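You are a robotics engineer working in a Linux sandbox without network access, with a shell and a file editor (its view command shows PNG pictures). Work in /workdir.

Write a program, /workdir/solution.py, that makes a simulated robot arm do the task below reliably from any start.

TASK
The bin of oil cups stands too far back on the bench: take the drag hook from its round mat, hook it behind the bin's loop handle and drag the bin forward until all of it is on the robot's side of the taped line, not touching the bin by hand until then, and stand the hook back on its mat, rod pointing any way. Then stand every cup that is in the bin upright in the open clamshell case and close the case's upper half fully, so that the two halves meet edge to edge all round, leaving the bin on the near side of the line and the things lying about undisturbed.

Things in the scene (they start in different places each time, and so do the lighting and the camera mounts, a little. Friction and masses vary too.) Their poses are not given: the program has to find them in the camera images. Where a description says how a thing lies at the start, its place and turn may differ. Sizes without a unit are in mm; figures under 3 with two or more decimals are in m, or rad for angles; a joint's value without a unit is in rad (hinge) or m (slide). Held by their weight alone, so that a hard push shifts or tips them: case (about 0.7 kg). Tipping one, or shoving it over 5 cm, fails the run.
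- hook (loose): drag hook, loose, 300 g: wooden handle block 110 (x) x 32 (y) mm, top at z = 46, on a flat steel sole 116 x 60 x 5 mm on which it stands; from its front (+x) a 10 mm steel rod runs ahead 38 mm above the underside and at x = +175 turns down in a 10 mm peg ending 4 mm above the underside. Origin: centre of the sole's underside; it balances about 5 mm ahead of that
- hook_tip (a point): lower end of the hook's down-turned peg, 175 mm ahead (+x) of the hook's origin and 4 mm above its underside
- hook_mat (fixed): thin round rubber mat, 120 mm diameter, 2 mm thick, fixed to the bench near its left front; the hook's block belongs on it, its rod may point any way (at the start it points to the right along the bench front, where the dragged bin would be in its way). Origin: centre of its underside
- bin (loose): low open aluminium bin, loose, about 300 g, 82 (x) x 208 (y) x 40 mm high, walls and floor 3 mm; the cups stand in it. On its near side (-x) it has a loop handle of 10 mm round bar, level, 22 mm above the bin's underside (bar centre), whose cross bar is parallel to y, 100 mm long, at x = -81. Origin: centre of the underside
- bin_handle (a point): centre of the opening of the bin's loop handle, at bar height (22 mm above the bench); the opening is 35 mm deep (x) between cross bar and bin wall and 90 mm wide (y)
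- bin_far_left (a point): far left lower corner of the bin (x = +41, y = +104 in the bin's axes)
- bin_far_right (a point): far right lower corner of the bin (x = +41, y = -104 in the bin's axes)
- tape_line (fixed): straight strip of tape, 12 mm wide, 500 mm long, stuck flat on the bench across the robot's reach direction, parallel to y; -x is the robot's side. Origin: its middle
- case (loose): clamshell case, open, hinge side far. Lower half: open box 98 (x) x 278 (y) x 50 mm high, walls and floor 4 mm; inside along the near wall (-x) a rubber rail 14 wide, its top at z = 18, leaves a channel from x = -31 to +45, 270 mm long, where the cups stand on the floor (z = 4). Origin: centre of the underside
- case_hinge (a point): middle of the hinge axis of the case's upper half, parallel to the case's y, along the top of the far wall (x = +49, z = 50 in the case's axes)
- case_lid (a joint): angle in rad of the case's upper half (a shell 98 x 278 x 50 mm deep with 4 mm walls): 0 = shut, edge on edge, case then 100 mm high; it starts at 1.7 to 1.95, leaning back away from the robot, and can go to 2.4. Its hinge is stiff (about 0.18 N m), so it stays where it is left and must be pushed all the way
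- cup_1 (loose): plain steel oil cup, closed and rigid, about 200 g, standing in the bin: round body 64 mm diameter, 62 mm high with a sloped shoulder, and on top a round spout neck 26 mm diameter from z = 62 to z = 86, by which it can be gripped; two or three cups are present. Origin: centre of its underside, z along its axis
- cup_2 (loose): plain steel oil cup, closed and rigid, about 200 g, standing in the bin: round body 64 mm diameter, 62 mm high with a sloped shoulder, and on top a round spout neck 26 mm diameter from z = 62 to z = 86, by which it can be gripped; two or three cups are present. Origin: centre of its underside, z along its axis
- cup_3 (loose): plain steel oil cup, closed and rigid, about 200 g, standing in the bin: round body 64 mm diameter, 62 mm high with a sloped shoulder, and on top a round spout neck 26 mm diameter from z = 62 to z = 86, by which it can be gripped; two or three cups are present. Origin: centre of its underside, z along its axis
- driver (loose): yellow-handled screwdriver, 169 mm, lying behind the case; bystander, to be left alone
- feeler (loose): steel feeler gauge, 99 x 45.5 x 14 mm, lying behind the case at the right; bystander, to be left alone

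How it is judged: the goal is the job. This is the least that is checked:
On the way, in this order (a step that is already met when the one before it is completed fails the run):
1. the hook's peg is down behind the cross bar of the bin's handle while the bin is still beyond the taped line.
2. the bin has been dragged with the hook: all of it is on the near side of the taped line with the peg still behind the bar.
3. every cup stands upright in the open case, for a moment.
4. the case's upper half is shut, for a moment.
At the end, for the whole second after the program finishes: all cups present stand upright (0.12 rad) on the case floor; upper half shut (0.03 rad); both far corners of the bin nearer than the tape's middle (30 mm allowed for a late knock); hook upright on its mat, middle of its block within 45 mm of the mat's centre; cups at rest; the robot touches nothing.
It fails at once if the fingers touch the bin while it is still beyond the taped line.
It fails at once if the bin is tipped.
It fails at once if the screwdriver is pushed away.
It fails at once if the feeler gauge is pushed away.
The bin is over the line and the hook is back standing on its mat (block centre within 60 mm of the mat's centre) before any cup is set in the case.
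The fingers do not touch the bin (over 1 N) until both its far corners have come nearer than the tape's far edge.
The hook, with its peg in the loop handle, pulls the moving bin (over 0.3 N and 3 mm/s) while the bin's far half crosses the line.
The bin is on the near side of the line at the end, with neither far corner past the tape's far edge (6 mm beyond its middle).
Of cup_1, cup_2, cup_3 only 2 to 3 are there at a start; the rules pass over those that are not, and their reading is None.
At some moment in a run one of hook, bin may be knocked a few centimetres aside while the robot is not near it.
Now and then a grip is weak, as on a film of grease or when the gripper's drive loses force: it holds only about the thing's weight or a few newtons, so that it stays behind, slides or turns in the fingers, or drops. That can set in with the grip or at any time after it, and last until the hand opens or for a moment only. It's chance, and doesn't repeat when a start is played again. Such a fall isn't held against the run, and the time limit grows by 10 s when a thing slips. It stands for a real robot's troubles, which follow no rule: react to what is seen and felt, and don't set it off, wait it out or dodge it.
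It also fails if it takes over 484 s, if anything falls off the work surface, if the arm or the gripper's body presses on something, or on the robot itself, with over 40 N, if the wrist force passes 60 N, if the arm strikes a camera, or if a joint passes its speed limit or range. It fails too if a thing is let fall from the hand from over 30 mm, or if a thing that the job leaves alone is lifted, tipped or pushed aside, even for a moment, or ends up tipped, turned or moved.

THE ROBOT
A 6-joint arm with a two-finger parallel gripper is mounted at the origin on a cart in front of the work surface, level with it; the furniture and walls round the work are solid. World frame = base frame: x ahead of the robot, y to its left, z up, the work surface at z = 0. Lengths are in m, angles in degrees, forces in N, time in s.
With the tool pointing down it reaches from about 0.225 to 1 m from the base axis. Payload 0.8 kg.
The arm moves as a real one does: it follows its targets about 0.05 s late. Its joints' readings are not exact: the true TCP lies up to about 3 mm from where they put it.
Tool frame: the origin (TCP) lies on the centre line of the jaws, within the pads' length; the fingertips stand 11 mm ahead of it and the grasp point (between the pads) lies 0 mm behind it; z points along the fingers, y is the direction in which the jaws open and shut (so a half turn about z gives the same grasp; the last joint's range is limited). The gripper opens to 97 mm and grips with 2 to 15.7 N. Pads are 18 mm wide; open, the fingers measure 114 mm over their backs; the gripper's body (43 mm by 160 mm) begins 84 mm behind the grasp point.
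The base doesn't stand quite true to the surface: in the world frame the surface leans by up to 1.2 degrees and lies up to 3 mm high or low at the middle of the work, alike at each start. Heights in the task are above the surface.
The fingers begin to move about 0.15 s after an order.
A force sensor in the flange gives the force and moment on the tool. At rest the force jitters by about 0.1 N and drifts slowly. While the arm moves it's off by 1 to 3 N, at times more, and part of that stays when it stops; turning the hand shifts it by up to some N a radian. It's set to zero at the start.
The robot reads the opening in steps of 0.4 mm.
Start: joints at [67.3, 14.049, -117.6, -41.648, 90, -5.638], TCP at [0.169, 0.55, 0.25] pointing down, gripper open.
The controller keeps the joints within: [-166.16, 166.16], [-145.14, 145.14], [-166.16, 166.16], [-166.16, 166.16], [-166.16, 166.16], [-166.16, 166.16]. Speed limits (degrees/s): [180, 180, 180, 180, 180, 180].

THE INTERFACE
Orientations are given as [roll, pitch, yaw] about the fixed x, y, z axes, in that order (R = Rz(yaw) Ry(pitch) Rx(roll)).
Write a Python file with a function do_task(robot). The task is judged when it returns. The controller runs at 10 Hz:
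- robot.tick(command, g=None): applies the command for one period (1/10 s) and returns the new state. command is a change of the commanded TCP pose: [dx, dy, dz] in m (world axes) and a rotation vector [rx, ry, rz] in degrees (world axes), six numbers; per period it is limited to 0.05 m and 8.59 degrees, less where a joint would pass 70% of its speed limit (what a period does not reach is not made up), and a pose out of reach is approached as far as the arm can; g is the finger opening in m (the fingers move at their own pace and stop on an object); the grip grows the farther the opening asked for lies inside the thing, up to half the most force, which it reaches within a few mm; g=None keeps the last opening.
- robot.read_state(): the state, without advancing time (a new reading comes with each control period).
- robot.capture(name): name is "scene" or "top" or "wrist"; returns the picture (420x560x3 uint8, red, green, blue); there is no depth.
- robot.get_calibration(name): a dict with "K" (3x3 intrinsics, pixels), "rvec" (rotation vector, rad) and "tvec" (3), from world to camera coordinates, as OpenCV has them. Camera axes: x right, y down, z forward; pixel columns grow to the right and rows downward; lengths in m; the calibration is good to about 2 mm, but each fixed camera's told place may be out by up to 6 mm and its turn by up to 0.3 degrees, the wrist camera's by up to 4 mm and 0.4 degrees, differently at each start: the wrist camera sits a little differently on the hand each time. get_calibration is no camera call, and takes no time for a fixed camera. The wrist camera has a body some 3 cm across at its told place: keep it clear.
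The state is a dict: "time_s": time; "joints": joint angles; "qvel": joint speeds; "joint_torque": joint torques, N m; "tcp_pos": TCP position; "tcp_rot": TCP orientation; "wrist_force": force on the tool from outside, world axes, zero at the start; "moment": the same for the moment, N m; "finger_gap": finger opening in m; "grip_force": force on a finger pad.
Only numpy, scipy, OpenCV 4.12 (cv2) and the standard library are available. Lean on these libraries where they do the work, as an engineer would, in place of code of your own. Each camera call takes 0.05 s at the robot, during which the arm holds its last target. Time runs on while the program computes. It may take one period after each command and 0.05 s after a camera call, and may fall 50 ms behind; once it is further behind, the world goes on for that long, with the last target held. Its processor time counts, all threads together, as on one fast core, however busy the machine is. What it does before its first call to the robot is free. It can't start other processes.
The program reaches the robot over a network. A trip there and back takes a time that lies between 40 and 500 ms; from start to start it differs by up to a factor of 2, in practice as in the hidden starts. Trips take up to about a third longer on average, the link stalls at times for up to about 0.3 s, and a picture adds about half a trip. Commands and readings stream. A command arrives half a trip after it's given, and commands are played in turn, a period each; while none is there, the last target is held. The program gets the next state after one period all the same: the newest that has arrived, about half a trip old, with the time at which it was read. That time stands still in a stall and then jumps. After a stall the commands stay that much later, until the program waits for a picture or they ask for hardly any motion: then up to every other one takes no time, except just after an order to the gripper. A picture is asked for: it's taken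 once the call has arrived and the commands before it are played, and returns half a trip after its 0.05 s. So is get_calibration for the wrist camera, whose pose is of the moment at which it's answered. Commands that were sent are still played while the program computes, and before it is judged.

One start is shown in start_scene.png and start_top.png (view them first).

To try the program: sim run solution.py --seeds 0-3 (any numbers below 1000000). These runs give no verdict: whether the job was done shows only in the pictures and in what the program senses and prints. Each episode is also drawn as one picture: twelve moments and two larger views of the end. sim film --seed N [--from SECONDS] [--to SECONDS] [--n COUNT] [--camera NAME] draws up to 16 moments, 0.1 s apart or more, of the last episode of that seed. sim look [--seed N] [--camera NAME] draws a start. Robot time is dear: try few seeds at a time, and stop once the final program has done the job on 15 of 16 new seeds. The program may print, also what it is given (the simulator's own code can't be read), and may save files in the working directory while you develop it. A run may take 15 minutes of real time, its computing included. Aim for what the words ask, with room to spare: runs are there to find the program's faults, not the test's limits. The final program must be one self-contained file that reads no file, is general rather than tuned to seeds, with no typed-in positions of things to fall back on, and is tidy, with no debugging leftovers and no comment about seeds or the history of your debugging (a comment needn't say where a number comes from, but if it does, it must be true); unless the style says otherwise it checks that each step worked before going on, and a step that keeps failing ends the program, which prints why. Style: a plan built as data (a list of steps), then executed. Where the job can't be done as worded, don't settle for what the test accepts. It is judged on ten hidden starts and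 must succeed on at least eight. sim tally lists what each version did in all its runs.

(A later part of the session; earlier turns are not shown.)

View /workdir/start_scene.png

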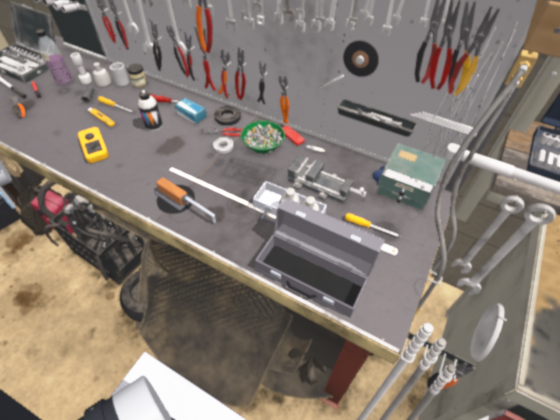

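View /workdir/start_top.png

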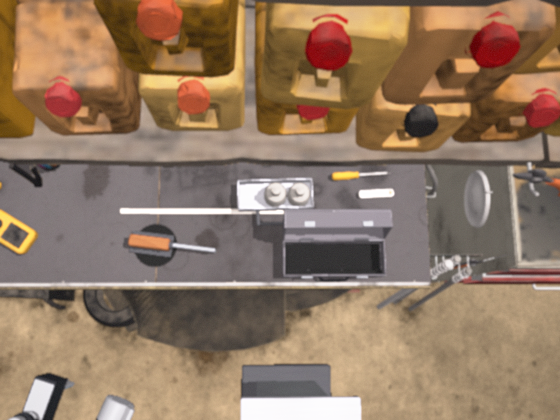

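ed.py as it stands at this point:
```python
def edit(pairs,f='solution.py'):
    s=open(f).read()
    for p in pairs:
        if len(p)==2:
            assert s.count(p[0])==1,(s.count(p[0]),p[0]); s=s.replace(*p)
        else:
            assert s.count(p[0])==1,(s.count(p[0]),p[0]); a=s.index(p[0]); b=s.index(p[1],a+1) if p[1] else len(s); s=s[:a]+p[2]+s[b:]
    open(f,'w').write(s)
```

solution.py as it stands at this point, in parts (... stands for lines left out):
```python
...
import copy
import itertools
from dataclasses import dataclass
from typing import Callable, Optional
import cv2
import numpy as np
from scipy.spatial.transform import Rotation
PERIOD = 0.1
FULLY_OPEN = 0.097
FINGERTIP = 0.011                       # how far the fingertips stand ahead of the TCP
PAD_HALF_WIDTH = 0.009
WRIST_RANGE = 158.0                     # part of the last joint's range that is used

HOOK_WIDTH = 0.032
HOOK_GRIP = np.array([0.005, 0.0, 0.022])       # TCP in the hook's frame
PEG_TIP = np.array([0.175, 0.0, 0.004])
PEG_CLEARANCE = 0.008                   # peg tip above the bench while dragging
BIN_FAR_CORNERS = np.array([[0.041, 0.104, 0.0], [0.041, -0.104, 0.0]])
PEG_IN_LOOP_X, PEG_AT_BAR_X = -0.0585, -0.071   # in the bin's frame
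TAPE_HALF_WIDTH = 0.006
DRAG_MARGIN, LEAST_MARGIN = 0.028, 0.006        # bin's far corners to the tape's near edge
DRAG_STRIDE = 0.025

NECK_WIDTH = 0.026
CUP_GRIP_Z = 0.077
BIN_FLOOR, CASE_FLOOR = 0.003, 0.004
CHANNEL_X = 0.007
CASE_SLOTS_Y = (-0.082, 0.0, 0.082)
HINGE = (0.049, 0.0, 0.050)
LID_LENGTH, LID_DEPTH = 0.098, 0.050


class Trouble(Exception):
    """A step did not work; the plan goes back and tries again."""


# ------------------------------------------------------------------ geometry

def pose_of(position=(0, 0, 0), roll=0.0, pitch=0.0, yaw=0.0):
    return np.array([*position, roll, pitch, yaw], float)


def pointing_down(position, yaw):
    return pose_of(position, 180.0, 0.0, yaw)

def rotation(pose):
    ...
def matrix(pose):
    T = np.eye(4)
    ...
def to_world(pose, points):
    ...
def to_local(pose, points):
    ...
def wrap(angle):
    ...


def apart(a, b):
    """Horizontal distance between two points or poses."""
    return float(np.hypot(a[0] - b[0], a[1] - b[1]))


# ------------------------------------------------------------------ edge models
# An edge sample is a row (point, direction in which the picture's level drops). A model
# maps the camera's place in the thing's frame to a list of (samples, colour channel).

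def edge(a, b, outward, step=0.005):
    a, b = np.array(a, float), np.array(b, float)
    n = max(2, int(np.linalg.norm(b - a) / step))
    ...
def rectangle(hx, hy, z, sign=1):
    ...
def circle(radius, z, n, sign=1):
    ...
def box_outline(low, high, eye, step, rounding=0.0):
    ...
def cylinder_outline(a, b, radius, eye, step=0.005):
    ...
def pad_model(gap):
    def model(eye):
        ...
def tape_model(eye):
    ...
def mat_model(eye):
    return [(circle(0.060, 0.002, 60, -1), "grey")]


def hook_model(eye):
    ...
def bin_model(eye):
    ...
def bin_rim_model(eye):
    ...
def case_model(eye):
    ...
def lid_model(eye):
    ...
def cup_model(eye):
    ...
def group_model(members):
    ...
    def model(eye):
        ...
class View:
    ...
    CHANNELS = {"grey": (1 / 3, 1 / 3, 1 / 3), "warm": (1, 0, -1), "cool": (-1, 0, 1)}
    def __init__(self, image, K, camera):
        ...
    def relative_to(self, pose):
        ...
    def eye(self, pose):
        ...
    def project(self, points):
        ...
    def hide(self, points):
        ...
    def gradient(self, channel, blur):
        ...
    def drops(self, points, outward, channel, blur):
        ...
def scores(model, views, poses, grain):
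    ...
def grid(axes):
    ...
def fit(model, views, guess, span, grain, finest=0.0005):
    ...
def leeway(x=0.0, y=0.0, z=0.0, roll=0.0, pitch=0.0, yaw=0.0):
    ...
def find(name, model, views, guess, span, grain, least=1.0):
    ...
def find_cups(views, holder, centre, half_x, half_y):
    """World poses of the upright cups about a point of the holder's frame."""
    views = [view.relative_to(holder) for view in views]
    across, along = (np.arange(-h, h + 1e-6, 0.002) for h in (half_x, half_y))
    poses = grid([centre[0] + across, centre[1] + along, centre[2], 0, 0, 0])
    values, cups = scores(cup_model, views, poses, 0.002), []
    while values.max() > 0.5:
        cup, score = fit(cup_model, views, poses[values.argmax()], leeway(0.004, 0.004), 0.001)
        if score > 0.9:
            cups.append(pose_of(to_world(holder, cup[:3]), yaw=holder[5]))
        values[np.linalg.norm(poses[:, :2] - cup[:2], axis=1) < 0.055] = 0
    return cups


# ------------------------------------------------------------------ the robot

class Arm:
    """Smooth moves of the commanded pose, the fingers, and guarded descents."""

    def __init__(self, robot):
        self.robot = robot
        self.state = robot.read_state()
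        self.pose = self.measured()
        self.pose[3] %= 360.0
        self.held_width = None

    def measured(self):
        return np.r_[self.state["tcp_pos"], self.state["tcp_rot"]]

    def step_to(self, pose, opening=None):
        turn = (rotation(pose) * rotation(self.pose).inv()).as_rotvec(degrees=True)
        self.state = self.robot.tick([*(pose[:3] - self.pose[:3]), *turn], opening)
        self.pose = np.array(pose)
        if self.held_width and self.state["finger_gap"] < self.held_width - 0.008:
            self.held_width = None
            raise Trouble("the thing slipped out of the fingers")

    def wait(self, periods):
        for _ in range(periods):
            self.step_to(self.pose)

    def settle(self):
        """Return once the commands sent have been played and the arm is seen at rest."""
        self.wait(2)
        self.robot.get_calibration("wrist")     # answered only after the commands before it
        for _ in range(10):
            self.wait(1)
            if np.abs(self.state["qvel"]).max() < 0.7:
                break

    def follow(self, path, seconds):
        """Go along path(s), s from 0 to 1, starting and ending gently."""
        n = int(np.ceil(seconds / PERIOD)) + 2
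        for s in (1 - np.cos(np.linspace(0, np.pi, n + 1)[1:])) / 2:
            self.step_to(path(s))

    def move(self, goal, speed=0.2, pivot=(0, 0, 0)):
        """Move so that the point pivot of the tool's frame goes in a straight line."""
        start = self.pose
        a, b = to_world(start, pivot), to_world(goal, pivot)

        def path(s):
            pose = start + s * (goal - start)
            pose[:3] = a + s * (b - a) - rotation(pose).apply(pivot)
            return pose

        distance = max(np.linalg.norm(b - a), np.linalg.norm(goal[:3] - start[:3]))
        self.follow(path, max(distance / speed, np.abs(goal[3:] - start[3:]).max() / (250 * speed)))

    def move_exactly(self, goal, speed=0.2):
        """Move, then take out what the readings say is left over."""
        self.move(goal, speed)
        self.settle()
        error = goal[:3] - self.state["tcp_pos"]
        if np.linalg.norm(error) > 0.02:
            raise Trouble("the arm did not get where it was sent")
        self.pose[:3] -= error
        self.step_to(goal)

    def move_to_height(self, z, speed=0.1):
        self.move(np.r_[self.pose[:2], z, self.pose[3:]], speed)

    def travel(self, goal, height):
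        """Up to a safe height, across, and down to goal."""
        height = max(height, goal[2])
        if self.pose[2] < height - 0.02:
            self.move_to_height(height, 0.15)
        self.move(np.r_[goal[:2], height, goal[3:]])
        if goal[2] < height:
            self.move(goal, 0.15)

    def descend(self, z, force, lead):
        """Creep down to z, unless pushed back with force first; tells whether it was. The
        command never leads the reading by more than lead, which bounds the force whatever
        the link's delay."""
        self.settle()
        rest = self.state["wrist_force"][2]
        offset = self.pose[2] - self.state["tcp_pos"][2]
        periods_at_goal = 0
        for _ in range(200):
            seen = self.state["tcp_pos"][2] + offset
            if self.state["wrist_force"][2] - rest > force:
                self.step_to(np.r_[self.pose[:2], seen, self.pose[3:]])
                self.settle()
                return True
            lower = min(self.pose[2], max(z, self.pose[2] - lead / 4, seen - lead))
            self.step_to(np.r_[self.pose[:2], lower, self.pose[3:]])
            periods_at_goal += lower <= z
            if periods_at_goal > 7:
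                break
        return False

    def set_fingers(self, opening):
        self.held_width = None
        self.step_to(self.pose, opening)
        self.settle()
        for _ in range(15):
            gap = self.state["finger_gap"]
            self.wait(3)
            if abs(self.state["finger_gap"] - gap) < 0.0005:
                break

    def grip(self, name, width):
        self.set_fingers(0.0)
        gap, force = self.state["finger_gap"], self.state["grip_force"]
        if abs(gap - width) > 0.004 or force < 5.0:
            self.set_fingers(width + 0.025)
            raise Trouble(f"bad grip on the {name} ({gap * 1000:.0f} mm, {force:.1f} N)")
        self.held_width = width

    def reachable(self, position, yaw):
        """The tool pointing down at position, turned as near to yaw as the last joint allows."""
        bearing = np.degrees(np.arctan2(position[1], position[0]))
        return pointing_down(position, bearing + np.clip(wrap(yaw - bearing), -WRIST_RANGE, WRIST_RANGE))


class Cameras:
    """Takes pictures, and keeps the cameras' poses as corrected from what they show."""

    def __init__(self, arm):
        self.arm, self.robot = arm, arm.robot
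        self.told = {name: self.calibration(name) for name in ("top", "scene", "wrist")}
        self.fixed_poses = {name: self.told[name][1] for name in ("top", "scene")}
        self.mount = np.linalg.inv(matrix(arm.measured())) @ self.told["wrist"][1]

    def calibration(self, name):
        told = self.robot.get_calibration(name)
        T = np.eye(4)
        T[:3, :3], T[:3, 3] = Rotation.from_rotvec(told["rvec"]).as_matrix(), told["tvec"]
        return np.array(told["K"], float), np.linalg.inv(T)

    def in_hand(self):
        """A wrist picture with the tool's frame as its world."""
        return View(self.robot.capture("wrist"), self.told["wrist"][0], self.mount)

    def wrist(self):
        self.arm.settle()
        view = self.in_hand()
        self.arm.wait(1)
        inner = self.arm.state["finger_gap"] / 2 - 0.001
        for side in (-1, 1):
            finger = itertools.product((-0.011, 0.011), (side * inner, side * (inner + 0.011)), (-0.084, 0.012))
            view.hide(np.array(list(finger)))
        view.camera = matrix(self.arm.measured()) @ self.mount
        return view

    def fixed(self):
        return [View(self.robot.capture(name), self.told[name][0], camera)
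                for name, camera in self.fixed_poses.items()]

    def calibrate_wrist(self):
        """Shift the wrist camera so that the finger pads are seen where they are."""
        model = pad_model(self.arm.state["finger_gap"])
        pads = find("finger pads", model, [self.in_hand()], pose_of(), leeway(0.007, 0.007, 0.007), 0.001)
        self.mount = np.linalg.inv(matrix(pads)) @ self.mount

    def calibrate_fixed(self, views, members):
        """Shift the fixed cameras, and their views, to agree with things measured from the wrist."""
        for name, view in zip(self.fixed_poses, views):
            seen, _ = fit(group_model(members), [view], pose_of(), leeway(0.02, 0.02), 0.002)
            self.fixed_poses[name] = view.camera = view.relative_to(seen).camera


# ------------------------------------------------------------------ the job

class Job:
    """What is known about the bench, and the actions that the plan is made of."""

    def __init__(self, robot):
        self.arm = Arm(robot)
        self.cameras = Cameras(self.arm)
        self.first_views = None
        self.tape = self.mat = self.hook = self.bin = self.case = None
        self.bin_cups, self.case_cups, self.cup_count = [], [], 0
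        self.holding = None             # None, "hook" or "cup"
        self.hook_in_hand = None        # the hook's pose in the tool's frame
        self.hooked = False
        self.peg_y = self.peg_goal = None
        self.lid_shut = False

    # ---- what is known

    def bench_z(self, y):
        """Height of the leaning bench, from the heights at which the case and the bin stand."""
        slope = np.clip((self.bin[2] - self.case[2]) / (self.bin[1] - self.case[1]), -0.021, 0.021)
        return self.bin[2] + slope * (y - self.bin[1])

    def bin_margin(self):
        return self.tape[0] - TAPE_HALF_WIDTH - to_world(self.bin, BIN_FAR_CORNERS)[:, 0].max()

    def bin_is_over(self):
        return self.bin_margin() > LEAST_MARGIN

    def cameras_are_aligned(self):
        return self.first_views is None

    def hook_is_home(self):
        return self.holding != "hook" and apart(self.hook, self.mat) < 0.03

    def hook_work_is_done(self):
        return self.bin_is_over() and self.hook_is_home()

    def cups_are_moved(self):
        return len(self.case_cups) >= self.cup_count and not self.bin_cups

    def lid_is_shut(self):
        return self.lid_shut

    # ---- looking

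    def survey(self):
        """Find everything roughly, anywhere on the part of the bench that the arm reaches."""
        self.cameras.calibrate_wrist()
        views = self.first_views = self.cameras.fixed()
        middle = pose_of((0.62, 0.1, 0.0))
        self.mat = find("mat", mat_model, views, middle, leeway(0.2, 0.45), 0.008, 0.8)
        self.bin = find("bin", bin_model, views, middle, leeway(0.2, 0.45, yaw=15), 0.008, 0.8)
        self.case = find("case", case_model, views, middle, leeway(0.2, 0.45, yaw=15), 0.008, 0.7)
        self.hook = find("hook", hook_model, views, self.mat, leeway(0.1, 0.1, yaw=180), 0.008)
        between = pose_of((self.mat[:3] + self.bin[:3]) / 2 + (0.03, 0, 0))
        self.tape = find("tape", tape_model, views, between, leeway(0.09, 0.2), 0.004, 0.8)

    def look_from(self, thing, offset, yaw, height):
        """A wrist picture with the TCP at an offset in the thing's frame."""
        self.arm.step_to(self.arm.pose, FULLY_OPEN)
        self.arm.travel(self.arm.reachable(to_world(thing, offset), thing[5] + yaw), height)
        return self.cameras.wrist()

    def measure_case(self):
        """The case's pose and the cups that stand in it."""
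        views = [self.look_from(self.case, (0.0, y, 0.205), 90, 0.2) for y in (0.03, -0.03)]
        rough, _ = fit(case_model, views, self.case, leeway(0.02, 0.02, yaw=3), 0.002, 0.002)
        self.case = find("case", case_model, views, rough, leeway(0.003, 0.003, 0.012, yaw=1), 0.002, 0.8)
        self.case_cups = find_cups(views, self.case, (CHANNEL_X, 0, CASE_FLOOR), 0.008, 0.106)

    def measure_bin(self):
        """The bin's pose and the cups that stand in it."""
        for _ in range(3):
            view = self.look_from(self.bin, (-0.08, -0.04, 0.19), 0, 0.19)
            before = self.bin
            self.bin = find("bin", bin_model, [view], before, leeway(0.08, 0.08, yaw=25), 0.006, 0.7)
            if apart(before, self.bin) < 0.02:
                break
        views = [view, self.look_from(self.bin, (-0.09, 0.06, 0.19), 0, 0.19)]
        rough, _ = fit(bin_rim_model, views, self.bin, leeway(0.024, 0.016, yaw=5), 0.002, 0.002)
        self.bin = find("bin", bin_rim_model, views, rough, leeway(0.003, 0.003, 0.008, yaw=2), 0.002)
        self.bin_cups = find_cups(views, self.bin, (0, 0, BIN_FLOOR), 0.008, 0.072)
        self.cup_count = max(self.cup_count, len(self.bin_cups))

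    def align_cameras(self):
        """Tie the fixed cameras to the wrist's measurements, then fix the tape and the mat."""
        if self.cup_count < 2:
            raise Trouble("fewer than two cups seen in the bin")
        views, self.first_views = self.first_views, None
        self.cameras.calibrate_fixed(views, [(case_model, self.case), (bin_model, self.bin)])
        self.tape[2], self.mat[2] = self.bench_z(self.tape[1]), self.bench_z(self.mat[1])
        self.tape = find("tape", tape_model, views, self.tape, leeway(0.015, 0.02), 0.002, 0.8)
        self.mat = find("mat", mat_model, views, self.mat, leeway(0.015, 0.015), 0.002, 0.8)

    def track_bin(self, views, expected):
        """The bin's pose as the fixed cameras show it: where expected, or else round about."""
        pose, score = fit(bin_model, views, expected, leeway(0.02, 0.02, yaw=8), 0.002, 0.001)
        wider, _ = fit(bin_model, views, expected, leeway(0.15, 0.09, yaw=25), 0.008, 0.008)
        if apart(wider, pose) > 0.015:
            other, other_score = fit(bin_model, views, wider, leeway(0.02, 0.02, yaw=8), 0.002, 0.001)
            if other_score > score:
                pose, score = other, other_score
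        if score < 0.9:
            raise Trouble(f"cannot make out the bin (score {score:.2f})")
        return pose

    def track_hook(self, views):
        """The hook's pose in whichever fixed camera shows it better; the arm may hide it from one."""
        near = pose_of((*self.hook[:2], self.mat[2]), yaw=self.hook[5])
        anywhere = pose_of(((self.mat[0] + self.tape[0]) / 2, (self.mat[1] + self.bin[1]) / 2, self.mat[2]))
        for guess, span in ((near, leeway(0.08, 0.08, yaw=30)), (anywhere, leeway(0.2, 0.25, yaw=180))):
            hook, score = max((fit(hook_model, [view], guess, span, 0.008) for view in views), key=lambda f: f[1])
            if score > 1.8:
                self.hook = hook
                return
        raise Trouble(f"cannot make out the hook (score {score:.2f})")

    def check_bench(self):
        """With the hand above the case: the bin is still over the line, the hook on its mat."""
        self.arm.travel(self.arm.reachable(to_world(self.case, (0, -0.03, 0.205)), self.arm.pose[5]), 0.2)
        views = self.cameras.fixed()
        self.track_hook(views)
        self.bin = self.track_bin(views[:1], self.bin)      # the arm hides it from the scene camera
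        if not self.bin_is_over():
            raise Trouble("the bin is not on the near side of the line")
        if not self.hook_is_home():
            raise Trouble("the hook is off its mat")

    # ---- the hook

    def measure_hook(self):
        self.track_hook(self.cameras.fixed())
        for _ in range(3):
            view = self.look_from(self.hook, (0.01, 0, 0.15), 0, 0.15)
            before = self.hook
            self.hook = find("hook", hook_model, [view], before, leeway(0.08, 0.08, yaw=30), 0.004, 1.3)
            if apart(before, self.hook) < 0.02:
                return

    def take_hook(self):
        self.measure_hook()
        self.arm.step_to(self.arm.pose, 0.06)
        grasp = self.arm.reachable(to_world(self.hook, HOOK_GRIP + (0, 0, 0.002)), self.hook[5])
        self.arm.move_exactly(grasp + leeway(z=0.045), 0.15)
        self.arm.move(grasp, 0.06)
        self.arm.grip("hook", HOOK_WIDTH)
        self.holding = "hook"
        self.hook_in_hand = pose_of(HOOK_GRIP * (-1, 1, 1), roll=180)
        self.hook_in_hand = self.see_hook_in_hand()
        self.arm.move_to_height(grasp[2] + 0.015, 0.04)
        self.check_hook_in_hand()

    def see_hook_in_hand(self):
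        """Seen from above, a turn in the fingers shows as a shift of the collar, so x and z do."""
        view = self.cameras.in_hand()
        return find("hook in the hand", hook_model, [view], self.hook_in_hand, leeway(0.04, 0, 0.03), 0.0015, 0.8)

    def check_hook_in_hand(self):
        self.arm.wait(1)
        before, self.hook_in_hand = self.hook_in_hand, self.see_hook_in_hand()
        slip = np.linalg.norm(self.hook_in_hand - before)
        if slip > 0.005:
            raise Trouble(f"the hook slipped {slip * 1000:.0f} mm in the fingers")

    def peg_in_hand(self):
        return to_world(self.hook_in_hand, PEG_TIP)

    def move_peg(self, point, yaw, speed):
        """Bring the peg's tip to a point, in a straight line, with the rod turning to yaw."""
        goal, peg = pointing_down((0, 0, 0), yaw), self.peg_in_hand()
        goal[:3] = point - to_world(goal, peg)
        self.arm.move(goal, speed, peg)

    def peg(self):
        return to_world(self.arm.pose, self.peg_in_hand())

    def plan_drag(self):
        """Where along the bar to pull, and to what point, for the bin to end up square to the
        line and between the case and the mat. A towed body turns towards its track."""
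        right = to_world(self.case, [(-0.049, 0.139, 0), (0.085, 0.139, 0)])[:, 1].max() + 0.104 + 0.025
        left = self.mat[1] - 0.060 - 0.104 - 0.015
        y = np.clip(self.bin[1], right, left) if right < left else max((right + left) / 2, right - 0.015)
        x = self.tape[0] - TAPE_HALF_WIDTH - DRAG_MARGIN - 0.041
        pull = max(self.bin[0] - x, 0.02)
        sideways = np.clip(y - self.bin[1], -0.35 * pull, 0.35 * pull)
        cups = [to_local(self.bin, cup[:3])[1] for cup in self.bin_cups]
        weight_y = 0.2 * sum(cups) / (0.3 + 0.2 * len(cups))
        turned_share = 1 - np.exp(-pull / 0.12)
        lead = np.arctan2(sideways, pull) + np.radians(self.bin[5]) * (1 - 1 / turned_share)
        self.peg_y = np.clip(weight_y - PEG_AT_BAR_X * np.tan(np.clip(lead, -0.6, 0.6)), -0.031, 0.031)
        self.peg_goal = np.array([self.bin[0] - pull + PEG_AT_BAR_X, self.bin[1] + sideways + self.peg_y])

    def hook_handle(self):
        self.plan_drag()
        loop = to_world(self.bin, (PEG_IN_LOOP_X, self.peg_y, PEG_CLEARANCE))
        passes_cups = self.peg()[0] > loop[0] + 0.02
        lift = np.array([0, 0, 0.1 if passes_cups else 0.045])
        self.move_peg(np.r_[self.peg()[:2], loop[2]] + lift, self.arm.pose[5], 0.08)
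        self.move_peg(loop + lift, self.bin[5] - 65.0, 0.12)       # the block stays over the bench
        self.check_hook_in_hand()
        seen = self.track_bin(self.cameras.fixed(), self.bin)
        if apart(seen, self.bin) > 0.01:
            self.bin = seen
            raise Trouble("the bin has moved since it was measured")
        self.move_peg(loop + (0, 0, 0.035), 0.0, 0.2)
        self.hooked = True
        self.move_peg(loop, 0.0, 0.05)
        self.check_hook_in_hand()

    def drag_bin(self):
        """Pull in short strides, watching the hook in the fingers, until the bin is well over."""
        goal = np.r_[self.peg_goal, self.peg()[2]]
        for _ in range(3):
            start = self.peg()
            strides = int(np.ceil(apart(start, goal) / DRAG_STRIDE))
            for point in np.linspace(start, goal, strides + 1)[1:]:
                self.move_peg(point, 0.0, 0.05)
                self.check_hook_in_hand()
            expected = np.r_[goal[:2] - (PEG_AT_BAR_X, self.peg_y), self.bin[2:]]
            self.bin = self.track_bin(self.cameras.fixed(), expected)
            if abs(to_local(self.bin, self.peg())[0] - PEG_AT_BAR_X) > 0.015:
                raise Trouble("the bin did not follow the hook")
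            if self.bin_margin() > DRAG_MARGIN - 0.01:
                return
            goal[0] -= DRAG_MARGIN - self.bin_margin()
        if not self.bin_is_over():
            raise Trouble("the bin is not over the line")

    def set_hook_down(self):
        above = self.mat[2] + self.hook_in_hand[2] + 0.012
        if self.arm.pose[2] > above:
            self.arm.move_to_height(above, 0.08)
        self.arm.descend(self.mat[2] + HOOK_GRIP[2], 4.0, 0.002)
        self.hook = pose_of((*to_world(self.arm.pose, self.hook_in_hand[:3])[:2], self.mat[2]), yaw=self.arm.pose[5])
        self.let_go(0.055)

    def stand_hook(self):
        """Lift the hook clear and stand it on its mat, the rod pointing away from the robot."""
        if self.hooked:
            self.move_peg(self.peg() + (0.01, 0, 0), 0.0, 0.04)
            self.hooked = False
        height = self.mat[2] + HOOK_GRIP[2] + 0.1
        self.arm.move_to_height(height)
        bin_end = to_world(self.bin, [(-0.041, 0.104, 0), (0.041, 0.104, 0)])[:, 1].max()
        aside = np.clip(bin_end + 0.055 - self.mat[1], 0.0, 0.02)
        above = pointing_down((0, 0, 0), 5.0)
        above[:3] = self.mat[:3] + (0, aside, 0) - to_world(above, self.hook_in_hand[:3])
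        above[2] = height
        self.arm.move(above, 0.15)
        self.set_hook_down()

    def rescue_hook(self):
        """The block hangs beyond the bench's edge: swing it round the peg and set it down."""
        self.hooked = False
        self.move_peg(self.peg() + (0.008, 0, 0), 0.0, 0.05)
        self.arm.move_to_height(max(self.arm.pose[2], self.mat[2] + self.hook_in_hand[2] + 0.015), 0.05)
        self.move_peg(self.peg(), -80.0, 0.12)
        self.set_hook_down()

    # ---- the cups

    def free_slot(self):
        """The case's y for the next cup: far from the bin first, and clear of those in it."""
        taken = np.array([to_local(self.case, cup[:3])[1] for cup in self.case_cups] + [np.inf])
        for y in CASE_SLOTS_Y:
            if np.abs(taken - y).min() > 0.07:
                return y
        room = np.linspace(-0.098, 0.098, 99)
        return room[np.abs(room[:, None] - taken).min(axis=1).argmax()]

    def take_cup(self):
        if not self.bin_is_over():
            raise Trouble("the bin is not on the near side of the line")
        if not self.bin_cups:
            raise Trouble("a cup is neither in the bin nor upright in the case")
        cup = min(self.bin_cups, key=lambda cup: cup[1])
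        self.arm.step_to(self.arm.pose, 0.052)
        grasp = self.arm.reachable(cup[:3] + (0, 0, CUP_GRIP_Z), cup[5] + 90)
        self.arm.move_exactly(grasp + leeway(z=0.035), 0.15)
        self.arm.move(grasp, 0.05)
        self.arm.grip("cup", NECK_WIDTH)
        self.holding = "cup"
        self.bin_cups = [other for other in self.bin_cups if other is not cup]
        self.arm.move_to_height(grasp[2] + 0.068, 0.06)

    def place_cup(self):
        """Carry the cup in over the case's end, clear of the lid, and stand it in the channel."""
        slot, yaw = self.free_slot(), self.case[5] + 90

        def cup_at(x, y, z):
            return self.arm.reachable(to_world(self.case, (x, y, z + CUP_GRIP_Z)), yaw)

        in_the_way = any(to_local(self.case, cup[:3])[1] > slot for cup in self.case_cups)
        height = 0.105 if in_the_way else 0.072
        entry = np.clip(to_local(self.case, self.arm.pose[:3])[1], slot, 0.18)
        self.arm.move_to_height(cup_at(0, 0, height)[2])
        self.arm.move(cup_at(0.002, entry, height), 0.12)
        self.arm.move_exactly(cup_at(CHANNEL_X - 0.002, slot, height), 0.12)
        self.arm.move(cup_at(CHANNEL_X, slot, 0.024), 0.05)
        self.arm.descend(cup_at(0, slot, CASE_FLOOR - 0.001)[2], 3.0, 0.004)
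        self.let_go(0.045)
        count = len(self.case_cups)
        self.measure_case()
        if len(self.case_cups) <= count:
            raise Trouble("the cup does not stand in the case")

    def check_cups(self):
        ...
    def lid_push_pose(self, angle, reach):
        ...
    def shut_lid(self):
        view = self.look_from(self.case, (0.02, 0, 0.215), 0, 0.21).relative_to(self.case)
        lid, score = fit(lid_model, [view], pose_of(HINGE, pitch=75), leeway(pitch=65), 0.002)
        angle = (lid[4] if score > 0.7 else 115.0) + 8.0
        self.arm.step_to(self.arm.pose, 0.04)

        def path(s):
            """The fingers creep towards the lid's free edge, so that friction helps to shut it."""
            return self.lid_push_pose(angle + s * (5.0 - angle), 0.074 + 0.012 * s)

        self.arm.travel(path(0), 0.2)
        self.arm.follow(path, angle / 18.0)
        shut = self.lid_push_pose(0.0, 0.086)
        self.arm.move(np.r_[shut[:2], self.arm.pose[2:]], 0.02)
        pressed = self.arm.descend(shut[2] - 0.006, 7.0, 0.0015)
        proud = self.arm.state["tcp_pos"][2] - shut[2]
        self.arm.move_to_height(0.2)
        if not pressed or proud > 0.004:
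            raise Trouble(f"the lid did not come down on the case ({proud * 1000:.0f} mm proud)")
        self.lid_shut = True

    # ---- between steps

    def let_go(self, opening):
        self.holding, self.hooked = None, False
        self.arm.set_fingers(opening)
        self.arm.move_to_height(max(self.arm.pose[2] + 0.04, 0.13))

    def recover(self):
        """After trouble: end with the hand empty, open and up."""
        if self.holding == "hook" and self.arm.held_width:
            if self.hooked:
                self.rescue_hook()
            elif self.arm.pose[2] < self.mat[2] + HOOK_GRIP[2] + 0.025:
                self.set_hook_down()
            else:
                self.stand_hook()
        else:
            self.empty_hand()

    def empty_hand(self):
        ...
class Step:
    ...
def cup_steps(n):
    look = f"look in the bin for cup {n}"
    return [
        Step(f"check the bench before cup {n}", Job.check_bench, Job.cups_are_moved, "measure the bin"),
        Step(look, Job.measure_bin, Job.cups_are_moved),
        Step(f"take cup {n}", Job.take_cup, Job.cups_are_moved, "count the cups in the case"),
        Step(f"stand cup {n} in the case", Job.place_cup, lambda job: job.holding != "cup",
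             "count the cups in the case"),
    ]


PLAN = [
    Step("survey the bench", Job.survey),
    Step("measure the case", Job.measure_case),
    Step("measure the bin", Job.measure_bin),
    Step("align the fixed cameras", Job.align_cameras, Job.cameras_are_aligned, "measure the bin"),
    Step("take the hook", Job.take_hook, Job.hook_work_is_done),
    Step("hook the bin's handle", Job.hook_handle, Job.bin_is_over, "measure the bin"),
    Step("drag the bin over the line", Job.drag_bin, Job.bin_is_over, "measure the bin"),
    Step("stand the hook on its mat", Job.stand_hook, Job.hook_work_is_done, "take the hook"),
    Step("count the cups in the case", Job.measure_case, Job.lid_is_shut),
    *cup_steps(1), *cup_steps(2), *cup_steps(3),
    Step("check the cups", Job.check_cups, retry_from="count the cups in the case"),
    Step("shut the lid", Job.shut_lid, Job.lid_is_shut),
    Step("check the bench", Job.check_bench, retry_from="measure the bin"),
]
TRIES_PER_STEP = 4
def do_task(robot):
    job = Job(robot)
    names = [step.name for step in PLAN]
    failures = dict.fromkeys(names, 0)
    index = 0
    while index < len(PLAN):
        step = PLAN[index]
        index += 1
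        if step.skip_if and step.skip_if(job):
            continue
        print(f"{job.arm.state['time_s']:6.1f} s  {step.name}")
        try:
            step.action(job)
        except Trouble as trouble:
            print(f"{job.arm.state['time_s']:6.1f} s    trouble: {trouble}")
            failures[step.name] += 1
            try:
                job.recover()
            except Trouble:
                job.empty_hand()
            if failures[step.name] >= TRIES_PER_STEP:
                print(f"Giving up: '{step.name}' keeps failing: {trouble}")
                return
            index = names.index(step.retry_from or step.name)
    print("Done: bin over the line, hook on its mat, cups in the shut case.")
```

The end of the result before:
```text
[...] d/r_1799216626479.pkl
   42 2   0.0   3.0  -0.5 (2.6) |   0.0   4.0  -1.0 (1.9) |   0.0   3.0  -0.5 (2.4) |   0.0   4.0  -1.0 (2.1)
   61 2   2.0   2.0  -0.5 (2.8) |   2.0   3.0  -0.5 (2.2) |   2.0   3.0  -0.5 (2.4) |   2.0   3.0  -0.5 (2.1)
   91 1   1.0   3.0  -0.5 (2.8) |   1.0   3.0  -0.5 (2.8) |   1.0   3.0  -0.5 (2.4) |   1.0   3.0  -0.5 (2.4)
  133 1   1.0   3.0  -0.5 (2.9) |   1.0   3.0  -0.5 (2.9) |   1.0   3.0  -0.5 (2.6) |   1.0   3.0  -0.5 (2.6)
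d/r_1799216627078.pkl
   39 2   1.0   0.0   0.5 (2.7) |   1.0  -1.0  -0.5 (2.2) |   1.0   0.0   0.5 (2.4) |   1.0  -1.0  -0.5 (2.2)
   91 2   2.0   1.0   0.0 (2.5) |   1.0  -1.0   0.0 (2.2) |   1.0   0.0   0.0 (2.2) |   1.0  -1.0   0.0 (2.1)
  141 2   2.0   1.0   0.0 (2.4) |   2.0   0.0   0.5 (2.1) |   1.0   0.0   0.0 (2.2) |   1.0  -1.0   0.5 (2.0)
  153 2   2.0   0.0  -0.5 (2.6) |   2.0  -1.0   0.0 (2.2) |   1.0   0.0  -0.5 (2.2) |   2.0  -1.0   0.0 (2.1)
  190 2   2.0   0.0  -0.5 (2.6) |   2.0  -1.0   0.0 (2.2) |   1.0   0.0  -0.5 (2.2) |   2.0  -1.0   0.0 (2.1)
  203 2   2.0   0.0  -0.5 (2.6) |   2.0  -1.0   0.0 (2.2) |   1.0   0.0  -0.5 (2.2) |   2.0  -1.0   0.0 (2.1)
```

```bash
cd /workdir; python3 - <<'E'
from ed import edit
edit([
('BIN_FAR_CORNERS = ','NECK_WIDTH','''BIN_FAR_CORNERS = np.array([[0.041, 0.104, 0.0], [0.041, -0.104, 0.0]])
BIN_NEAR_CORNERS = BIN_FAR_CORNERS * (-1, 1, 1)
PEG_IN_LOOP_X, PEG_AT_BAR_X = -0.0585, -0.071   # in the bin's frame
FRICTION_CENTRE_X = -0.015              # a pull loads the bin's near edge more than its far edge
MAT_RADIUS, MAT_THICKNESS = 0.060, 0.002
TAPE_HALF_WIDTH = 0.006
DRAG_MARGIN, LEAST_MARGIN = 0.026, 0.006        # bin's far corners to the tape's near edge
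DRAG_STRIDE = 0.021

'''),
('circle(0.060, 0.002, 60, -1)','circle(MAT_RADIUS, MAT_THICKNESS, 60, -1)'),
('    def fixed(self):','    def calibrate_wrist','''    def fixed(self, name):
        return View(self.robot.capture(name), self.told[name][0], self.fixed_poses[name])

    def both_fixed(self):
        return [self.fixed(name) for name in self.fixed_poses]

'''),
('    def calibrate_fixed','# ------------------------------------------------------------------ the job','''    def calibrate_fixed(self, name, view, members):
        """Shift a fixed camera, and its view, to agree with things measured from the wrist."""
        seen, _ = fit(group_model(members), [view], pose_of(), leeway(0.02, 0.02), 0.002)
        self.fixed_poses[name] = view.camera = view.relative_to(seen).camera


'''),
('self.first_views = self.cameras.fixed()','self.first_views = self.cameras.both_fixed()'),
('        self.tape = self.mat = self.hook','        self.edge = self.tape = self.mat = self.hook'),
('        self.peg_y = self.peg_goal = None\n',''),
('''        self.tape = find("tape", tape_model, views, between, leeway(0.09, 0.2), 0.004, 0.8)
''','''        self.tape = find("tape", tape_model, views, between, leeway(0.09, 0.2), 0.004, 0.8)
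        nearer = self.mat - leeway(0.15)    # the bench's edge carries a bright strip, much like the tape
        self.edge = find("bench's edge", tape_model, views, nearer, leeway(0.09), 0.004, 0.8)
'''),
('''        self.cameras.calibrate_fixed(views, [(case_model, self.case), (bin_model, self.bin)])
''','''        for name, view in zip(self.cameras.fixed_poses, views):
            self.cameras.calibrate_fixed(name, view, [(case_model, self.case), (bin_model, self.bin)])
'''),
('''        self.bin_cups = find_cups(views, self.bin, (0, 0, BIN_FLOOR), 0.008, 0.072)
''','''        self.bin_cups = find_cups(views, self.bin, (0, 0, BIN_FLOOR), 0.008, 0.072)
'''),
('''        self.case_cups = find_cups(views, self.case, (CHANNEL_X''','''        self.case_cups = find_cups(views, self.case,  (CHANNEL_X'''),
('self.case,  (CH','self.case, (CH'),
('"""World poses of the upright cups about a point of the holder\'s frame."""','"""Poses, in the holder\'s frame, of the upright cups about a point of that frame."""'),
('            cups.append(pose_of(to_world(holder, cup[:3]), yaw=holder[5]))','            cups.append(cup)'),
('    def track_bin','    def track_hook','''    def loaded_bin_model(self):
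        return group_model([(bin_model, pose_of())] + [(cup_model, cup) for cup in self.bin_cups])

    def track_bin(self, view, expected, anywhere=False):
        """The bin's pose in a fixed camera's view, near where it is expected or further afield."""
        model, guesses = self.loaded_bin_model(), [expected]
        if anywhere:
            guesses.append(fit(bin_model, [view], expected, leeway(0.09, 0.09, yaw=25), 0.008, 0.008)[0])
        pose, score = max((fit(model, [view], guess, leeway(0.022, 0.016, yaw=8), 0.002) for guess in guesses),
                          key=lambda f: f[1])
        if score < 1.0:
            raise Trouble(f"cannot make out the bin (score {score:.2f})")
        return pose

'''),
('''        views = self.cameras.fixed()
        self.track_hook(views)
''','''        if not self.bin_is_over():''','''        view = self.cameras.fixed("top")
        self.track_hook([view])
        self.bin = self.track_bin(view, self.bin, anywhere=True)
'''),
('self.track_hook(self.cameras.fixed())','self.track_hook(self.cameras.both_fixed())'),
('''            if apart(before, self.hook) < 0.02:
                return
''','''            if apart(before, self.hook) < 0.02:
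                break
        if apart(self.hook, self.mat) < 0.06:
            self.mat, _ = fit(mat_model, [view], self.mat, leeway(0.006, 0.006), 0.001)
'''),
('HOOK_GRIP + (0, 0, 0.002)','HOOK_GRIP + (0, 0, MAT_THICKNESS)'),
('''        self.hook_in_hand = self.see_hook_in_hand()
        self.arm.move_to''','''        self.hook_in_hand, _ = self.see_hook_in_hand(self.cameras.in_hand())
        self.arm.move_to'''),
('    def see_hook_in_hand','    def peg_in_hand','''    def see_hook_in_hand(self, view):
        """Seen from above, a nod of the rod shows as a shift of the collar, so pitch is left out."""
        return fit(hook_model, [view], self.hook_in_hand, leeway(0.01, 0, 0.008, yaw=6), 0.002)

    def check_hook_in_hand(self):
        self.arm.wait(1)
        view, before = self.cameras.in_hand(), self.hook_in_hand
        self.hook_in_hand, score = self.see_hook_in_hand(view)
        if score < 1.1 or np.linalg.norm((self.hook_in_hand - before)[:3]) > 0.005:
            self.hook_in_hand, _ = fit(hook_model, [view], before, leeway(0.04, 0, 0.03, yaw=6), 0.004)
            slip = np.linalg.norm((self.hook_in_hand - before)[:3])
            raise Slip(f"the hook slipped {slip * 1000:.0f} mm in the fingers")
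        if abs(self.hook_in_hand[5]) > 12:
            raise Slip("the hook twisted in the fingers")

'''),
('''goes back and tries again."""
''','''goes back and tries again."""


class Slip(Trouble):
    """The thing in the hand has moved in the fingers or left them."""
'''),
('raise Trouble("the thing slipped out','raise Slip("the thing slipped out'),
('''        goal, peg = pointing_down((0, 0, 0), yaw), self.peg_in_hand()''','''        goal, peg = pointing_down((0, 0, 0), yaw), self.peg_in_hand()'''),
('    def plan_drag','    # ---- the cups','''    def drag_heading(self):
        """The way the bin should go now, in rad from straight towards the robot, positive to the
        left: as straight as the mat, whose edge would catch it, and the case allow."""
        case_end = to_world(self.case, [(-0.049, 0.139, 0), (0.110, 0.139, 0)])
        room = np.clip((self.mat[1] - MAT_RADIUS - case_end[:, 1].max() - 0.208) / 2, 0.004, 0.015)
        corners = to_world(self.bin, np.vstack([BIN_NEAR_CORNERS, BIN_FAR_CORNERS]))
        heading = max(0.0, np.arctan2(case_end[:, 1].max() + room - corners[:, 1].min(), 0.04))
        heading = min(heading, passing_right(corners[0], self.mat, MAT_RADIUS + room))
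        hook_room = -passing_right(to_world(self.bin, (PEG_AT_BAR_X, -0.035, 0)) * (1, -1, 1),
                                   case_end[0] * (1, -1, 1), 0.04)
        return np.clip(heading, max(-0.8, min(hook_room, 0.0)), 0.6)

    def plan_stride(self, length):
        """The rod's yaw, the place along the bar to pull at, and the bin's pose after the stride.
        A pull whose line misses the centre of friction by arm turns the bin by arm / spread^2
        per metre; that is used to keep it square to the line."""
        heading = self.drag_heading()
        cos, sin = np.cos(heading + np.radians(self.bin[5])), np.sin(heading + np.radians(self.bin[5]))
        weight_y = 0.2 * sum(cup[1] for cup in self.bin_cups) / (0.3 + 0.2 * len(self.bin_cups))
        lever, spread = FRICTION_CENTRE_X - PEG_AT_BAR_X, np.hypot(0.038 * cos, 0.1 * sin)
        arm = np.clip(-np.radians(self.bin[5]) / 0.04, -5, 5) * spread ** 2
        peg_y = np.clip(weight_y + (arm + lever * sin) / max(cos, 0.3), -0.037, 0.037)
        turn = length * ((peg_y - weight_y) * cos - lever * sin) / spread ** 2
        centre = np.array([FRICTION_CENTRE_X, weight_y, 0.0])
        after = self.bin + leeway(-length * np.cos(heading), length * np.sin(heading), yaw=np.degrees(turn))
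        after[:3] += rotation(self.bin).apply(centre) - rotation(after).apply(centre)
        return -np.degrees(heading), peg_y, after

    def hook_handle(self):
        yaw, peg_y, _ = self.plan_stride(DRAG_STRIDE)
        loop = to_world(self.bin, (PEG_IN_LOOP_X, np.clip(peg_y, -0.027, 0.027), PEG_CLEARANCE))
        passes_cups = self.peg()[0] > loop[0] + 0.02
        lift = np.array([0, 0, 0.1 if passes_cups else 0.045])
        self.move_peg(np.r_[self.peg()[:2], loop[2]] + lift, self.arm.pose[5], 0.08)
        self.move_peg(loop + lift, self.bin[5] - 60.0, 0.12)       # the block stays over the bench
        self.check_hook_in_hand()
        view = self.cameras.fixed("top")
        seen = self.track_bin(view, self.bin, anywhere=True)
        if apart(seen, self.bin) > 0.008:
            self.bin = seen
            raise Trouble("the bin has moved since it was measured")
        self.cameras.calibrate_fixed("top", view, [(self.loaded_bin_model(), self.bin)])
        self.move_peg(loop + (0, 0, 0.035), yaw, 0.2)
        self.hooked = True
        self.move_peg(loop, yaw, 0.05)
        self.check_hook_in_hand()

    def drag_bin(self):
        """Pull in short strides along the rod, as the fingers cannot hold the hook against a
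        sideways load. After each, look at the hook in the fingers and at the bin."""
        def in_loop(bin_pose, x, y):
            return to_world(bin_pose, (x, y, PEG_CLEARANCE))

        for _ in range(16):
            to_go = DRAG_MARGIN - self.bin_margin()
            if to_go < 0.004:
                return
            yaw, best_y, after = self.plan_stride(min(DRAG_STRIDE, to_go + 0.002))
            peg_y = to_local(self.bin, self.peg())[1]
            if abs(best_y - peg_y) > 0.007 or abs(yaw - self.arm.pose[5]) > 10:
                self.move_peg(in_loop(self.bin, PEG_AT_BAR_X + 0.007, peg_y), self.arm.pose[5], 0.05)
                self.move_peg(in_loop(self.bin, PEG_AT_BAR_X + 0.005, best_y), yaw, 0.15)
                peg_y = best_y
            self.move_peg(in_loop(after, PEG_AT_BAR_X, peg_y), yaw, 0.06)
            self.check_hook_in_hand()
            self.bin = self.track_bin(self.cameras.fixed("top"), after)
            if to_local(self.bin, self.peg())[0] < PEG_AT_BAR_X - 0.012:
                raise Trouble("the bin did not follow the hook")
        if not self.bin_is_over():
            raise Trouble("the bin is not over the line")

    def set_hook_down(self):
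        above = self.mat[2] + self.hook_in_hand[2] + 0.01
        if self.arm.pose[2] > above:
            self.arm.move_to_height(above, 0.08)
        self.arm.descend(self.mat[2] + MAT_THICKNESS + HOOK_GRIP[2], 4.0, 0.003)
        self.hook = pose_of((*to_world(self.arm.pose, self.hook_in_hand[:3])[:2], self.mat[2]), yaw=self.arm.pose[5])
        self.let_go(0.055)

    def slacken(self):
        self.hooked = False
        self.move_peg(self.peg() + rotation(self.bin).apply((0.008, 0, 0)), self.arm.pose[5], 0.05)

    def stand_hook(self):
        """Lift the hook clear and stand it on its mat, the rod pointing away from the robot."""
        if self.hooked:
            self.slacken()
        height = self.mat[2] + HOOK_GRIP[2] + 0.1
        self.arm.move_to_height(height, 0.12)
        above = pointing_down((0, 0, 0), 0.0)
        above[:3] = self.mat[:3] - to_world(above, self.hook_in_hand[:3])
        above[2] = height
        self.arm.move(above, 0.15)
        self.set_hook_down()

    def rescue_hook(self):
        """A failing grip may not lift the hook, and its block hangs beyond the bench's edge:
        swing the block round the peg until it is over the bench, and set it down there."""
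        self.slacken()
        spare = self.peg()[0] - self.edge[0] - 0.04
        if spare < 0.0:
            return self.stand_hook()
        self.arm.move_to_height(max(self.arm.pose[2], self.mat[2] + self.hook_in_hand[2] + 0.012), 0.05)
        self.move_peg(self.peg(), -np.degrees(np.arccos(np.clip((spare - 0.02) / PEG_TIP[0], 0.05, 1))), 0.15)
        self.set_hook_down()

'''),
('''# ------------------------------------------------------------------ edge models''','''def passing_right(point, centre, radius):
    """The leftmost heading from point that passes to the right of a circle. Headings are in rad
    from straight towards the robot, positive to the left (+y)."""
    bearing = np.arctan2(centre[1] - point[1], point[0] - centre[0])
    return bearing - np.arcsin(min(1.0, radius / apart(point, centre)))


# ------------------------------------------------------------------ edge models'''),
('''        taken = np.array([to_local(self.case, cup[:3])[1] for cup in self.case_cups] + [np.inf])''','''        taken = np.array([cup[1] for cup in self.case_cups] + [np.inf])'''),
('cup[:3] + (0, 0, CUP_GRIP_Z), cup[5] + 90)','to_world(self.bin, cup[:3] + (0, 0, CUP_GRIP_Z)), self.bin[5] + 90)'),
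('any(to_local(self.case, cup[:3])[1] > slot','any(cup[1] > slot'),
('7.0, 0.0015)','7.0, 0.002)'),('proud > 0.004','proud > 0.008'),
('    def recover(self):','    def recover(self, trouble):'),
('''            if self.hooked:
                self.rescue_hook()
            elif self.arm.pose[2] < self.mat[2] + HOOK_GRIP[2] + 0.025:''','''            if self.hooked and isinstance(trouble, Slip):
                self.rescue_hook()
            elif not self.hooked and self.arm.pose[2] < self.mat[2] + HOOK_GRIP[2] + 0.025:'''),
('job.recover()','job.recover(trouble)'),
('''    Step("drag the bin over the line", Job.drag_bin, Job.bin_is_over,''','''    Step("drag the bin over the line", Job.drag_bin, lambda job: not job.hooked,'''),
])
edit([("[to_local(j.case,c[:3])[:2] for c in j.case_cups]","[c[:2] for c in j.case_cups]"),
("Arm.descend=_d","""Arm.descend=_d
_P=Job.plan_stride
def _p(self,l):
    r=_P(self,l); print('        stride bin %s peg %s hand %s F %s -> yaw %.0f b %.3f after %s'%(self.bin[[0,1,5]],to_local(self.bin,self.peg())[:2],self.hook_in_hand[[0,2,5]],self.arm.state['wrist_force'].round(1),r[0],r[1],r[2][[0,1,5]])); return r
Job.plan_stride=_p""")],'harness.txt')
E
cat solution.py harness.txt > dbg.py; sim run dbg.py --seeds 6-7 > o.txt; grep -v _model o.txt
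```

```text
seed 6: ran (227.63 s, 10.61 s of it while the program computed)
  peaks (forces smoothed over 0.04 s; joint_speed as a share of its limit): {'wrist_N': 15.69, 'joint_speed': 0.51}
  printed:
       0.0 s  survey the bench
       0.0 s  measure the case
      13.9 s  measure the bin
      21.7 s  align the fixed cameras
      21.7 s  take the hook
      34.2 s  hook the bin's handle
            stride bin [0.6869 0.2291 1.2723] peg [-0.1671 -0.0009] hand [-0.0045  0.023  -0.1622] F [-3.1 -8.1 -2.9] -> yaw 39 b -0.037 after [0.6704 0.2164 2.7041]
      43.0 s  drag the bin over the line
            stride bin [0.6869 0.2291 1.2723] peg [-0.0582 -0.0274] hand [-0.0045  0.023  -0.    ] F [ 2.2 -1.2 -2.1] -> yaw 39 b -0.037 after [0.6704 0.2164 2.7041]
            stride bin [0.6734 0.2204 1.992 ] peg [-0.0726 -0.0416] hand [-0.0035  0.0225  0.1622] F [ 5.4  1.2 -3.9] -> yaw 41 b -0.037 after [0.6575 0.2071 3.78  ]
            stride bin [0.659  0.2091 4.2547] peg [-0.0733 -0.0425] hand [-0.0035  0.023  -0.    ] F [ 7.9  2.6 -3.5] -> yaw 46 b -0.037 after [0.6442 0.1947 6.6371]
            stride bin [0.6447 0.1962 7.8239] peg [-0.0726 -0.0424] hand [-0.0035  0.023  -0.    ] F [ 6.8  4.  -3.8] -> yaw 42 b -0.037 after [0.6291 0.1823 8.3199]
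            stride bin [0.6296 0.1833 8.3199] peg [-0.0719 -0.0429] hand [-0.0035  0.023  -0.1622] F [ 7.2  3.7 -3.3] -> yaw 26 b -0.027 after [0.6109 0.1731 3.952 ]
            stride bin [0.6144 0.1776 6.3255] peg [-0.0752 -0.0288] hand [-0.003   0.023   0.1622] F [ 3.8 -2.9 -3.9] -> yaw 16 b -0.015 after [0.5943 0.1709 3.0046]
            stride bin [0.5978 0.1739 5.3781] peg [-0.0753 -0.015 ] hand [-0.003   0.0225  0.1622] F [ 3.1 -3.3 -2.7] -> yaw 4 b -0.003 after [0.577  0.1717 2.5546]
            stride bin [0.584  0.1737 4.2161] peg [-0.0782 -0.0017] hand [-0.003   0.0235 -0.1622] F [ 3.1 -4.4 -4.1] -> yaw -0 b 0.000 after [0.572  0.1734 2.9512]
      67.5 s  stand the hook on its mat
            descend goal 0.0249 at 0.0255 contact False F [ 3.9 -5.   0.2]
      81.3 s  count the cups in the case
      89.7 s  check the bench before cup 1
      90.8 s  look in the bin for cup 1
      99.4 s  take cup 1
     107.3 s  stand cup 1 in the case
            descend goal 0.0725 at 0.0754 contact True F [-5.3  4.  13.9]
     128.5 s  check the bench before cup 2
     129.7 s  look in the bin for cup 2
     138.4 s  take cup 2
     146.0 s  stand cup 2 in the case
            descend goal 0.0730 at 0.0758 contact True F [-7.5  2.2 14. ]
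     166.6 s  check the bench before cup 3
     167.7 s  look in the bin for cup 3
     176.1 s  take cup 3
     183.6 s  stand cup 3 in the case
            descend goal 0.0735 at 0.0754 contact True F [-8.3  1.9 13.8]
     203.9 s  check the cups
     203.9 s  shut the lid
            descend goal 0.0980 at 0.1076 contact True F [-2.7 -3.3  8.2]
     224.0 s  check the bench
    Done: bin over the line, hook on its mat, cups in the shut case.
    END margin 0.024 hook-mat 0.002 bin [ 0.5771  0.174  -0.0015  3.3621] case [ 0.6085 -0.1875 -0.007  -1.4771] cups [array([ 0.0065, -0.083 ]), array([ 0.007, -0.002]), array([0.007, 0.081])]
    d/r_1799217189332.pkl
seed 7: ran (230.62 s, 10.39 s of it while the program computed)
  peaks (forces smoothed over 0.04 s; joint_speed as a share of its limit): {'wrist_N': 15.22, 'joint_speed': 0.52}
  printed:
       0.0 s  survey the bench
       0.0 s  measure the case
      13.7 s  measure the bin
      21.1 s  align the fixed cameras
      21.1 s  take the hook
      33.5 s  hook the bin's handle
            stride bin [ 0.7122  0.2145 -2.3022] peg [-0.1383 -0.074 ] hand [-0.0035  0.025   0.    ] F [-4.7 -1.3  0.6] -> yaw 43 b -0.030 after [ 0.6973  0.2005 -1.0935]
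      42.0 s  drag the bin over the line
            stride bin [ 0.7122  0.2145 -2.3022] peg [-0.0589 -0.0267] hand [-0.004   0.026  -0.1622] F [-0.2 -1.3 -2.7] -> yaw 43 b -0.030 after [ 0.6973  0.2005 -1.0935]
            stride bin [ 0.7013  0.2095 -2.2972] peg [-0.072  -0.0387] hand [-0.0035  0.0255  0.6486] F [ 1.1 -1.2 -2.7] -> yaw 45 b -0.033 after [ 0.6869  0.1949 -1.0912]
            stride bin [ 0.6864  0.1984 -0.1282] peg [-0.0715 -0.0406] hand [-0.0035  0.0255  0.4864] F [ 5.   1.  -3.9] -> yaw 45 b -0.037 after [ 0.6715  0.1836 -0.0609]
            stride bin [0.671  0.1866 1.3835] peg [-0.0719 -0.0408] hand [-0.003   0.025   0.1621] F [ 2.3  1.2 -3.4] -> yaw 45 b -0.037 after [0.6561 0.1717 1.0491]
            stride bin [0.6566 0.1712 0.3269] peg [-0.0717 -0.0412] hand [-0.0035  0.026  -0.    ] F [ 4.6  2.2 -2.6] -> yaw 39 b -0.027 after [0.6402 0.1579 0.1553]
            stride bin [0.6417 0.1619 0.6367] peg [-0.0724 -0.0303] hand [-0.003   0.0265 -0.    ] F [ 0.6 -1.6 -2.9] -> yaw 22 b -0.004 after [0.6221 0.154  0.3025]
            stride bin [0.6241 0.157  1.0247] peg [-0.0727 -0.0066] hand [-0.003   0.026   0.3243] F [ 0.2 -3.1 -2.2] -> yaw 4 b 0.016 after [0.603  0.1556 0.4867]
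            stride bin [0.6075 0.1576 4.5792] peg [-0.0743  0.0205] hand [-0.003   0.0275 -0.1622] F [-0.6 -3.9 -3.2] -> yaw -0 b 0.020 after [0.5857 0.1569 2.1751]
      65.9 s  stand the hook on its mat
            descend goal 0.0251 at 0.0268 contact True F [-3.2 -6.4  5.7]
      80.9 s  count the cups in the case
      88.8 s  check the bench before cup 1
      89.9 s    trouble: the hook is off its mat
      93.5 s  measure the bin
     100.8 s  take the hook
     111.9 s  stand the hook on its mat
            descend goal 0.0251 at 0.0247 contact False F [-0.5 -3.1 -2.8]
     122.5 s  count the cups in the case
     130.5 s  check the bench before cup 1
     131.5 s  look in the bin for cup 1
     140.2 s  take cup 1
     147.6 s  stand cup 1 in the case
            descend goal 0.0745 at 0.0762 contact True F [-6.4  2.3 11.3]
     168.8 s  check the bench before cup 2
     170.1 s  look in the bin for cup 2
     178.6 s  take cup 2
     186.2 s  stand cup 2 in the case
            descend goal 0.0745 at 0.0764 contact True F [-6.   2.4 12.8]
     206.5 s  check the cups
     206.5 s  shut the lid
            descend goal 0.1000 at 0.1085 contact True F [-8.  -2.5 13.5]
     226.9 s  check the bench
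    Done: bin over the line, hook on its mat, cups in the shut case.
    END margin 0.026 hook-mat 0.002 bin [ 0.5853  0.1575 -0.001  -0.5345] case [ 0.586  -0.104  -0.005  -3.5081] cups [array([ 0.0075, -0.083 ]), array([ 0.008 , -0.0025])]
    d/r_1799217198437.pkl
seed 6 drawn, picture: /workdir/pics/film_30_6.png
seed 7 drawn, picture: /workdir/pics/film_30_7.png
2 run
```

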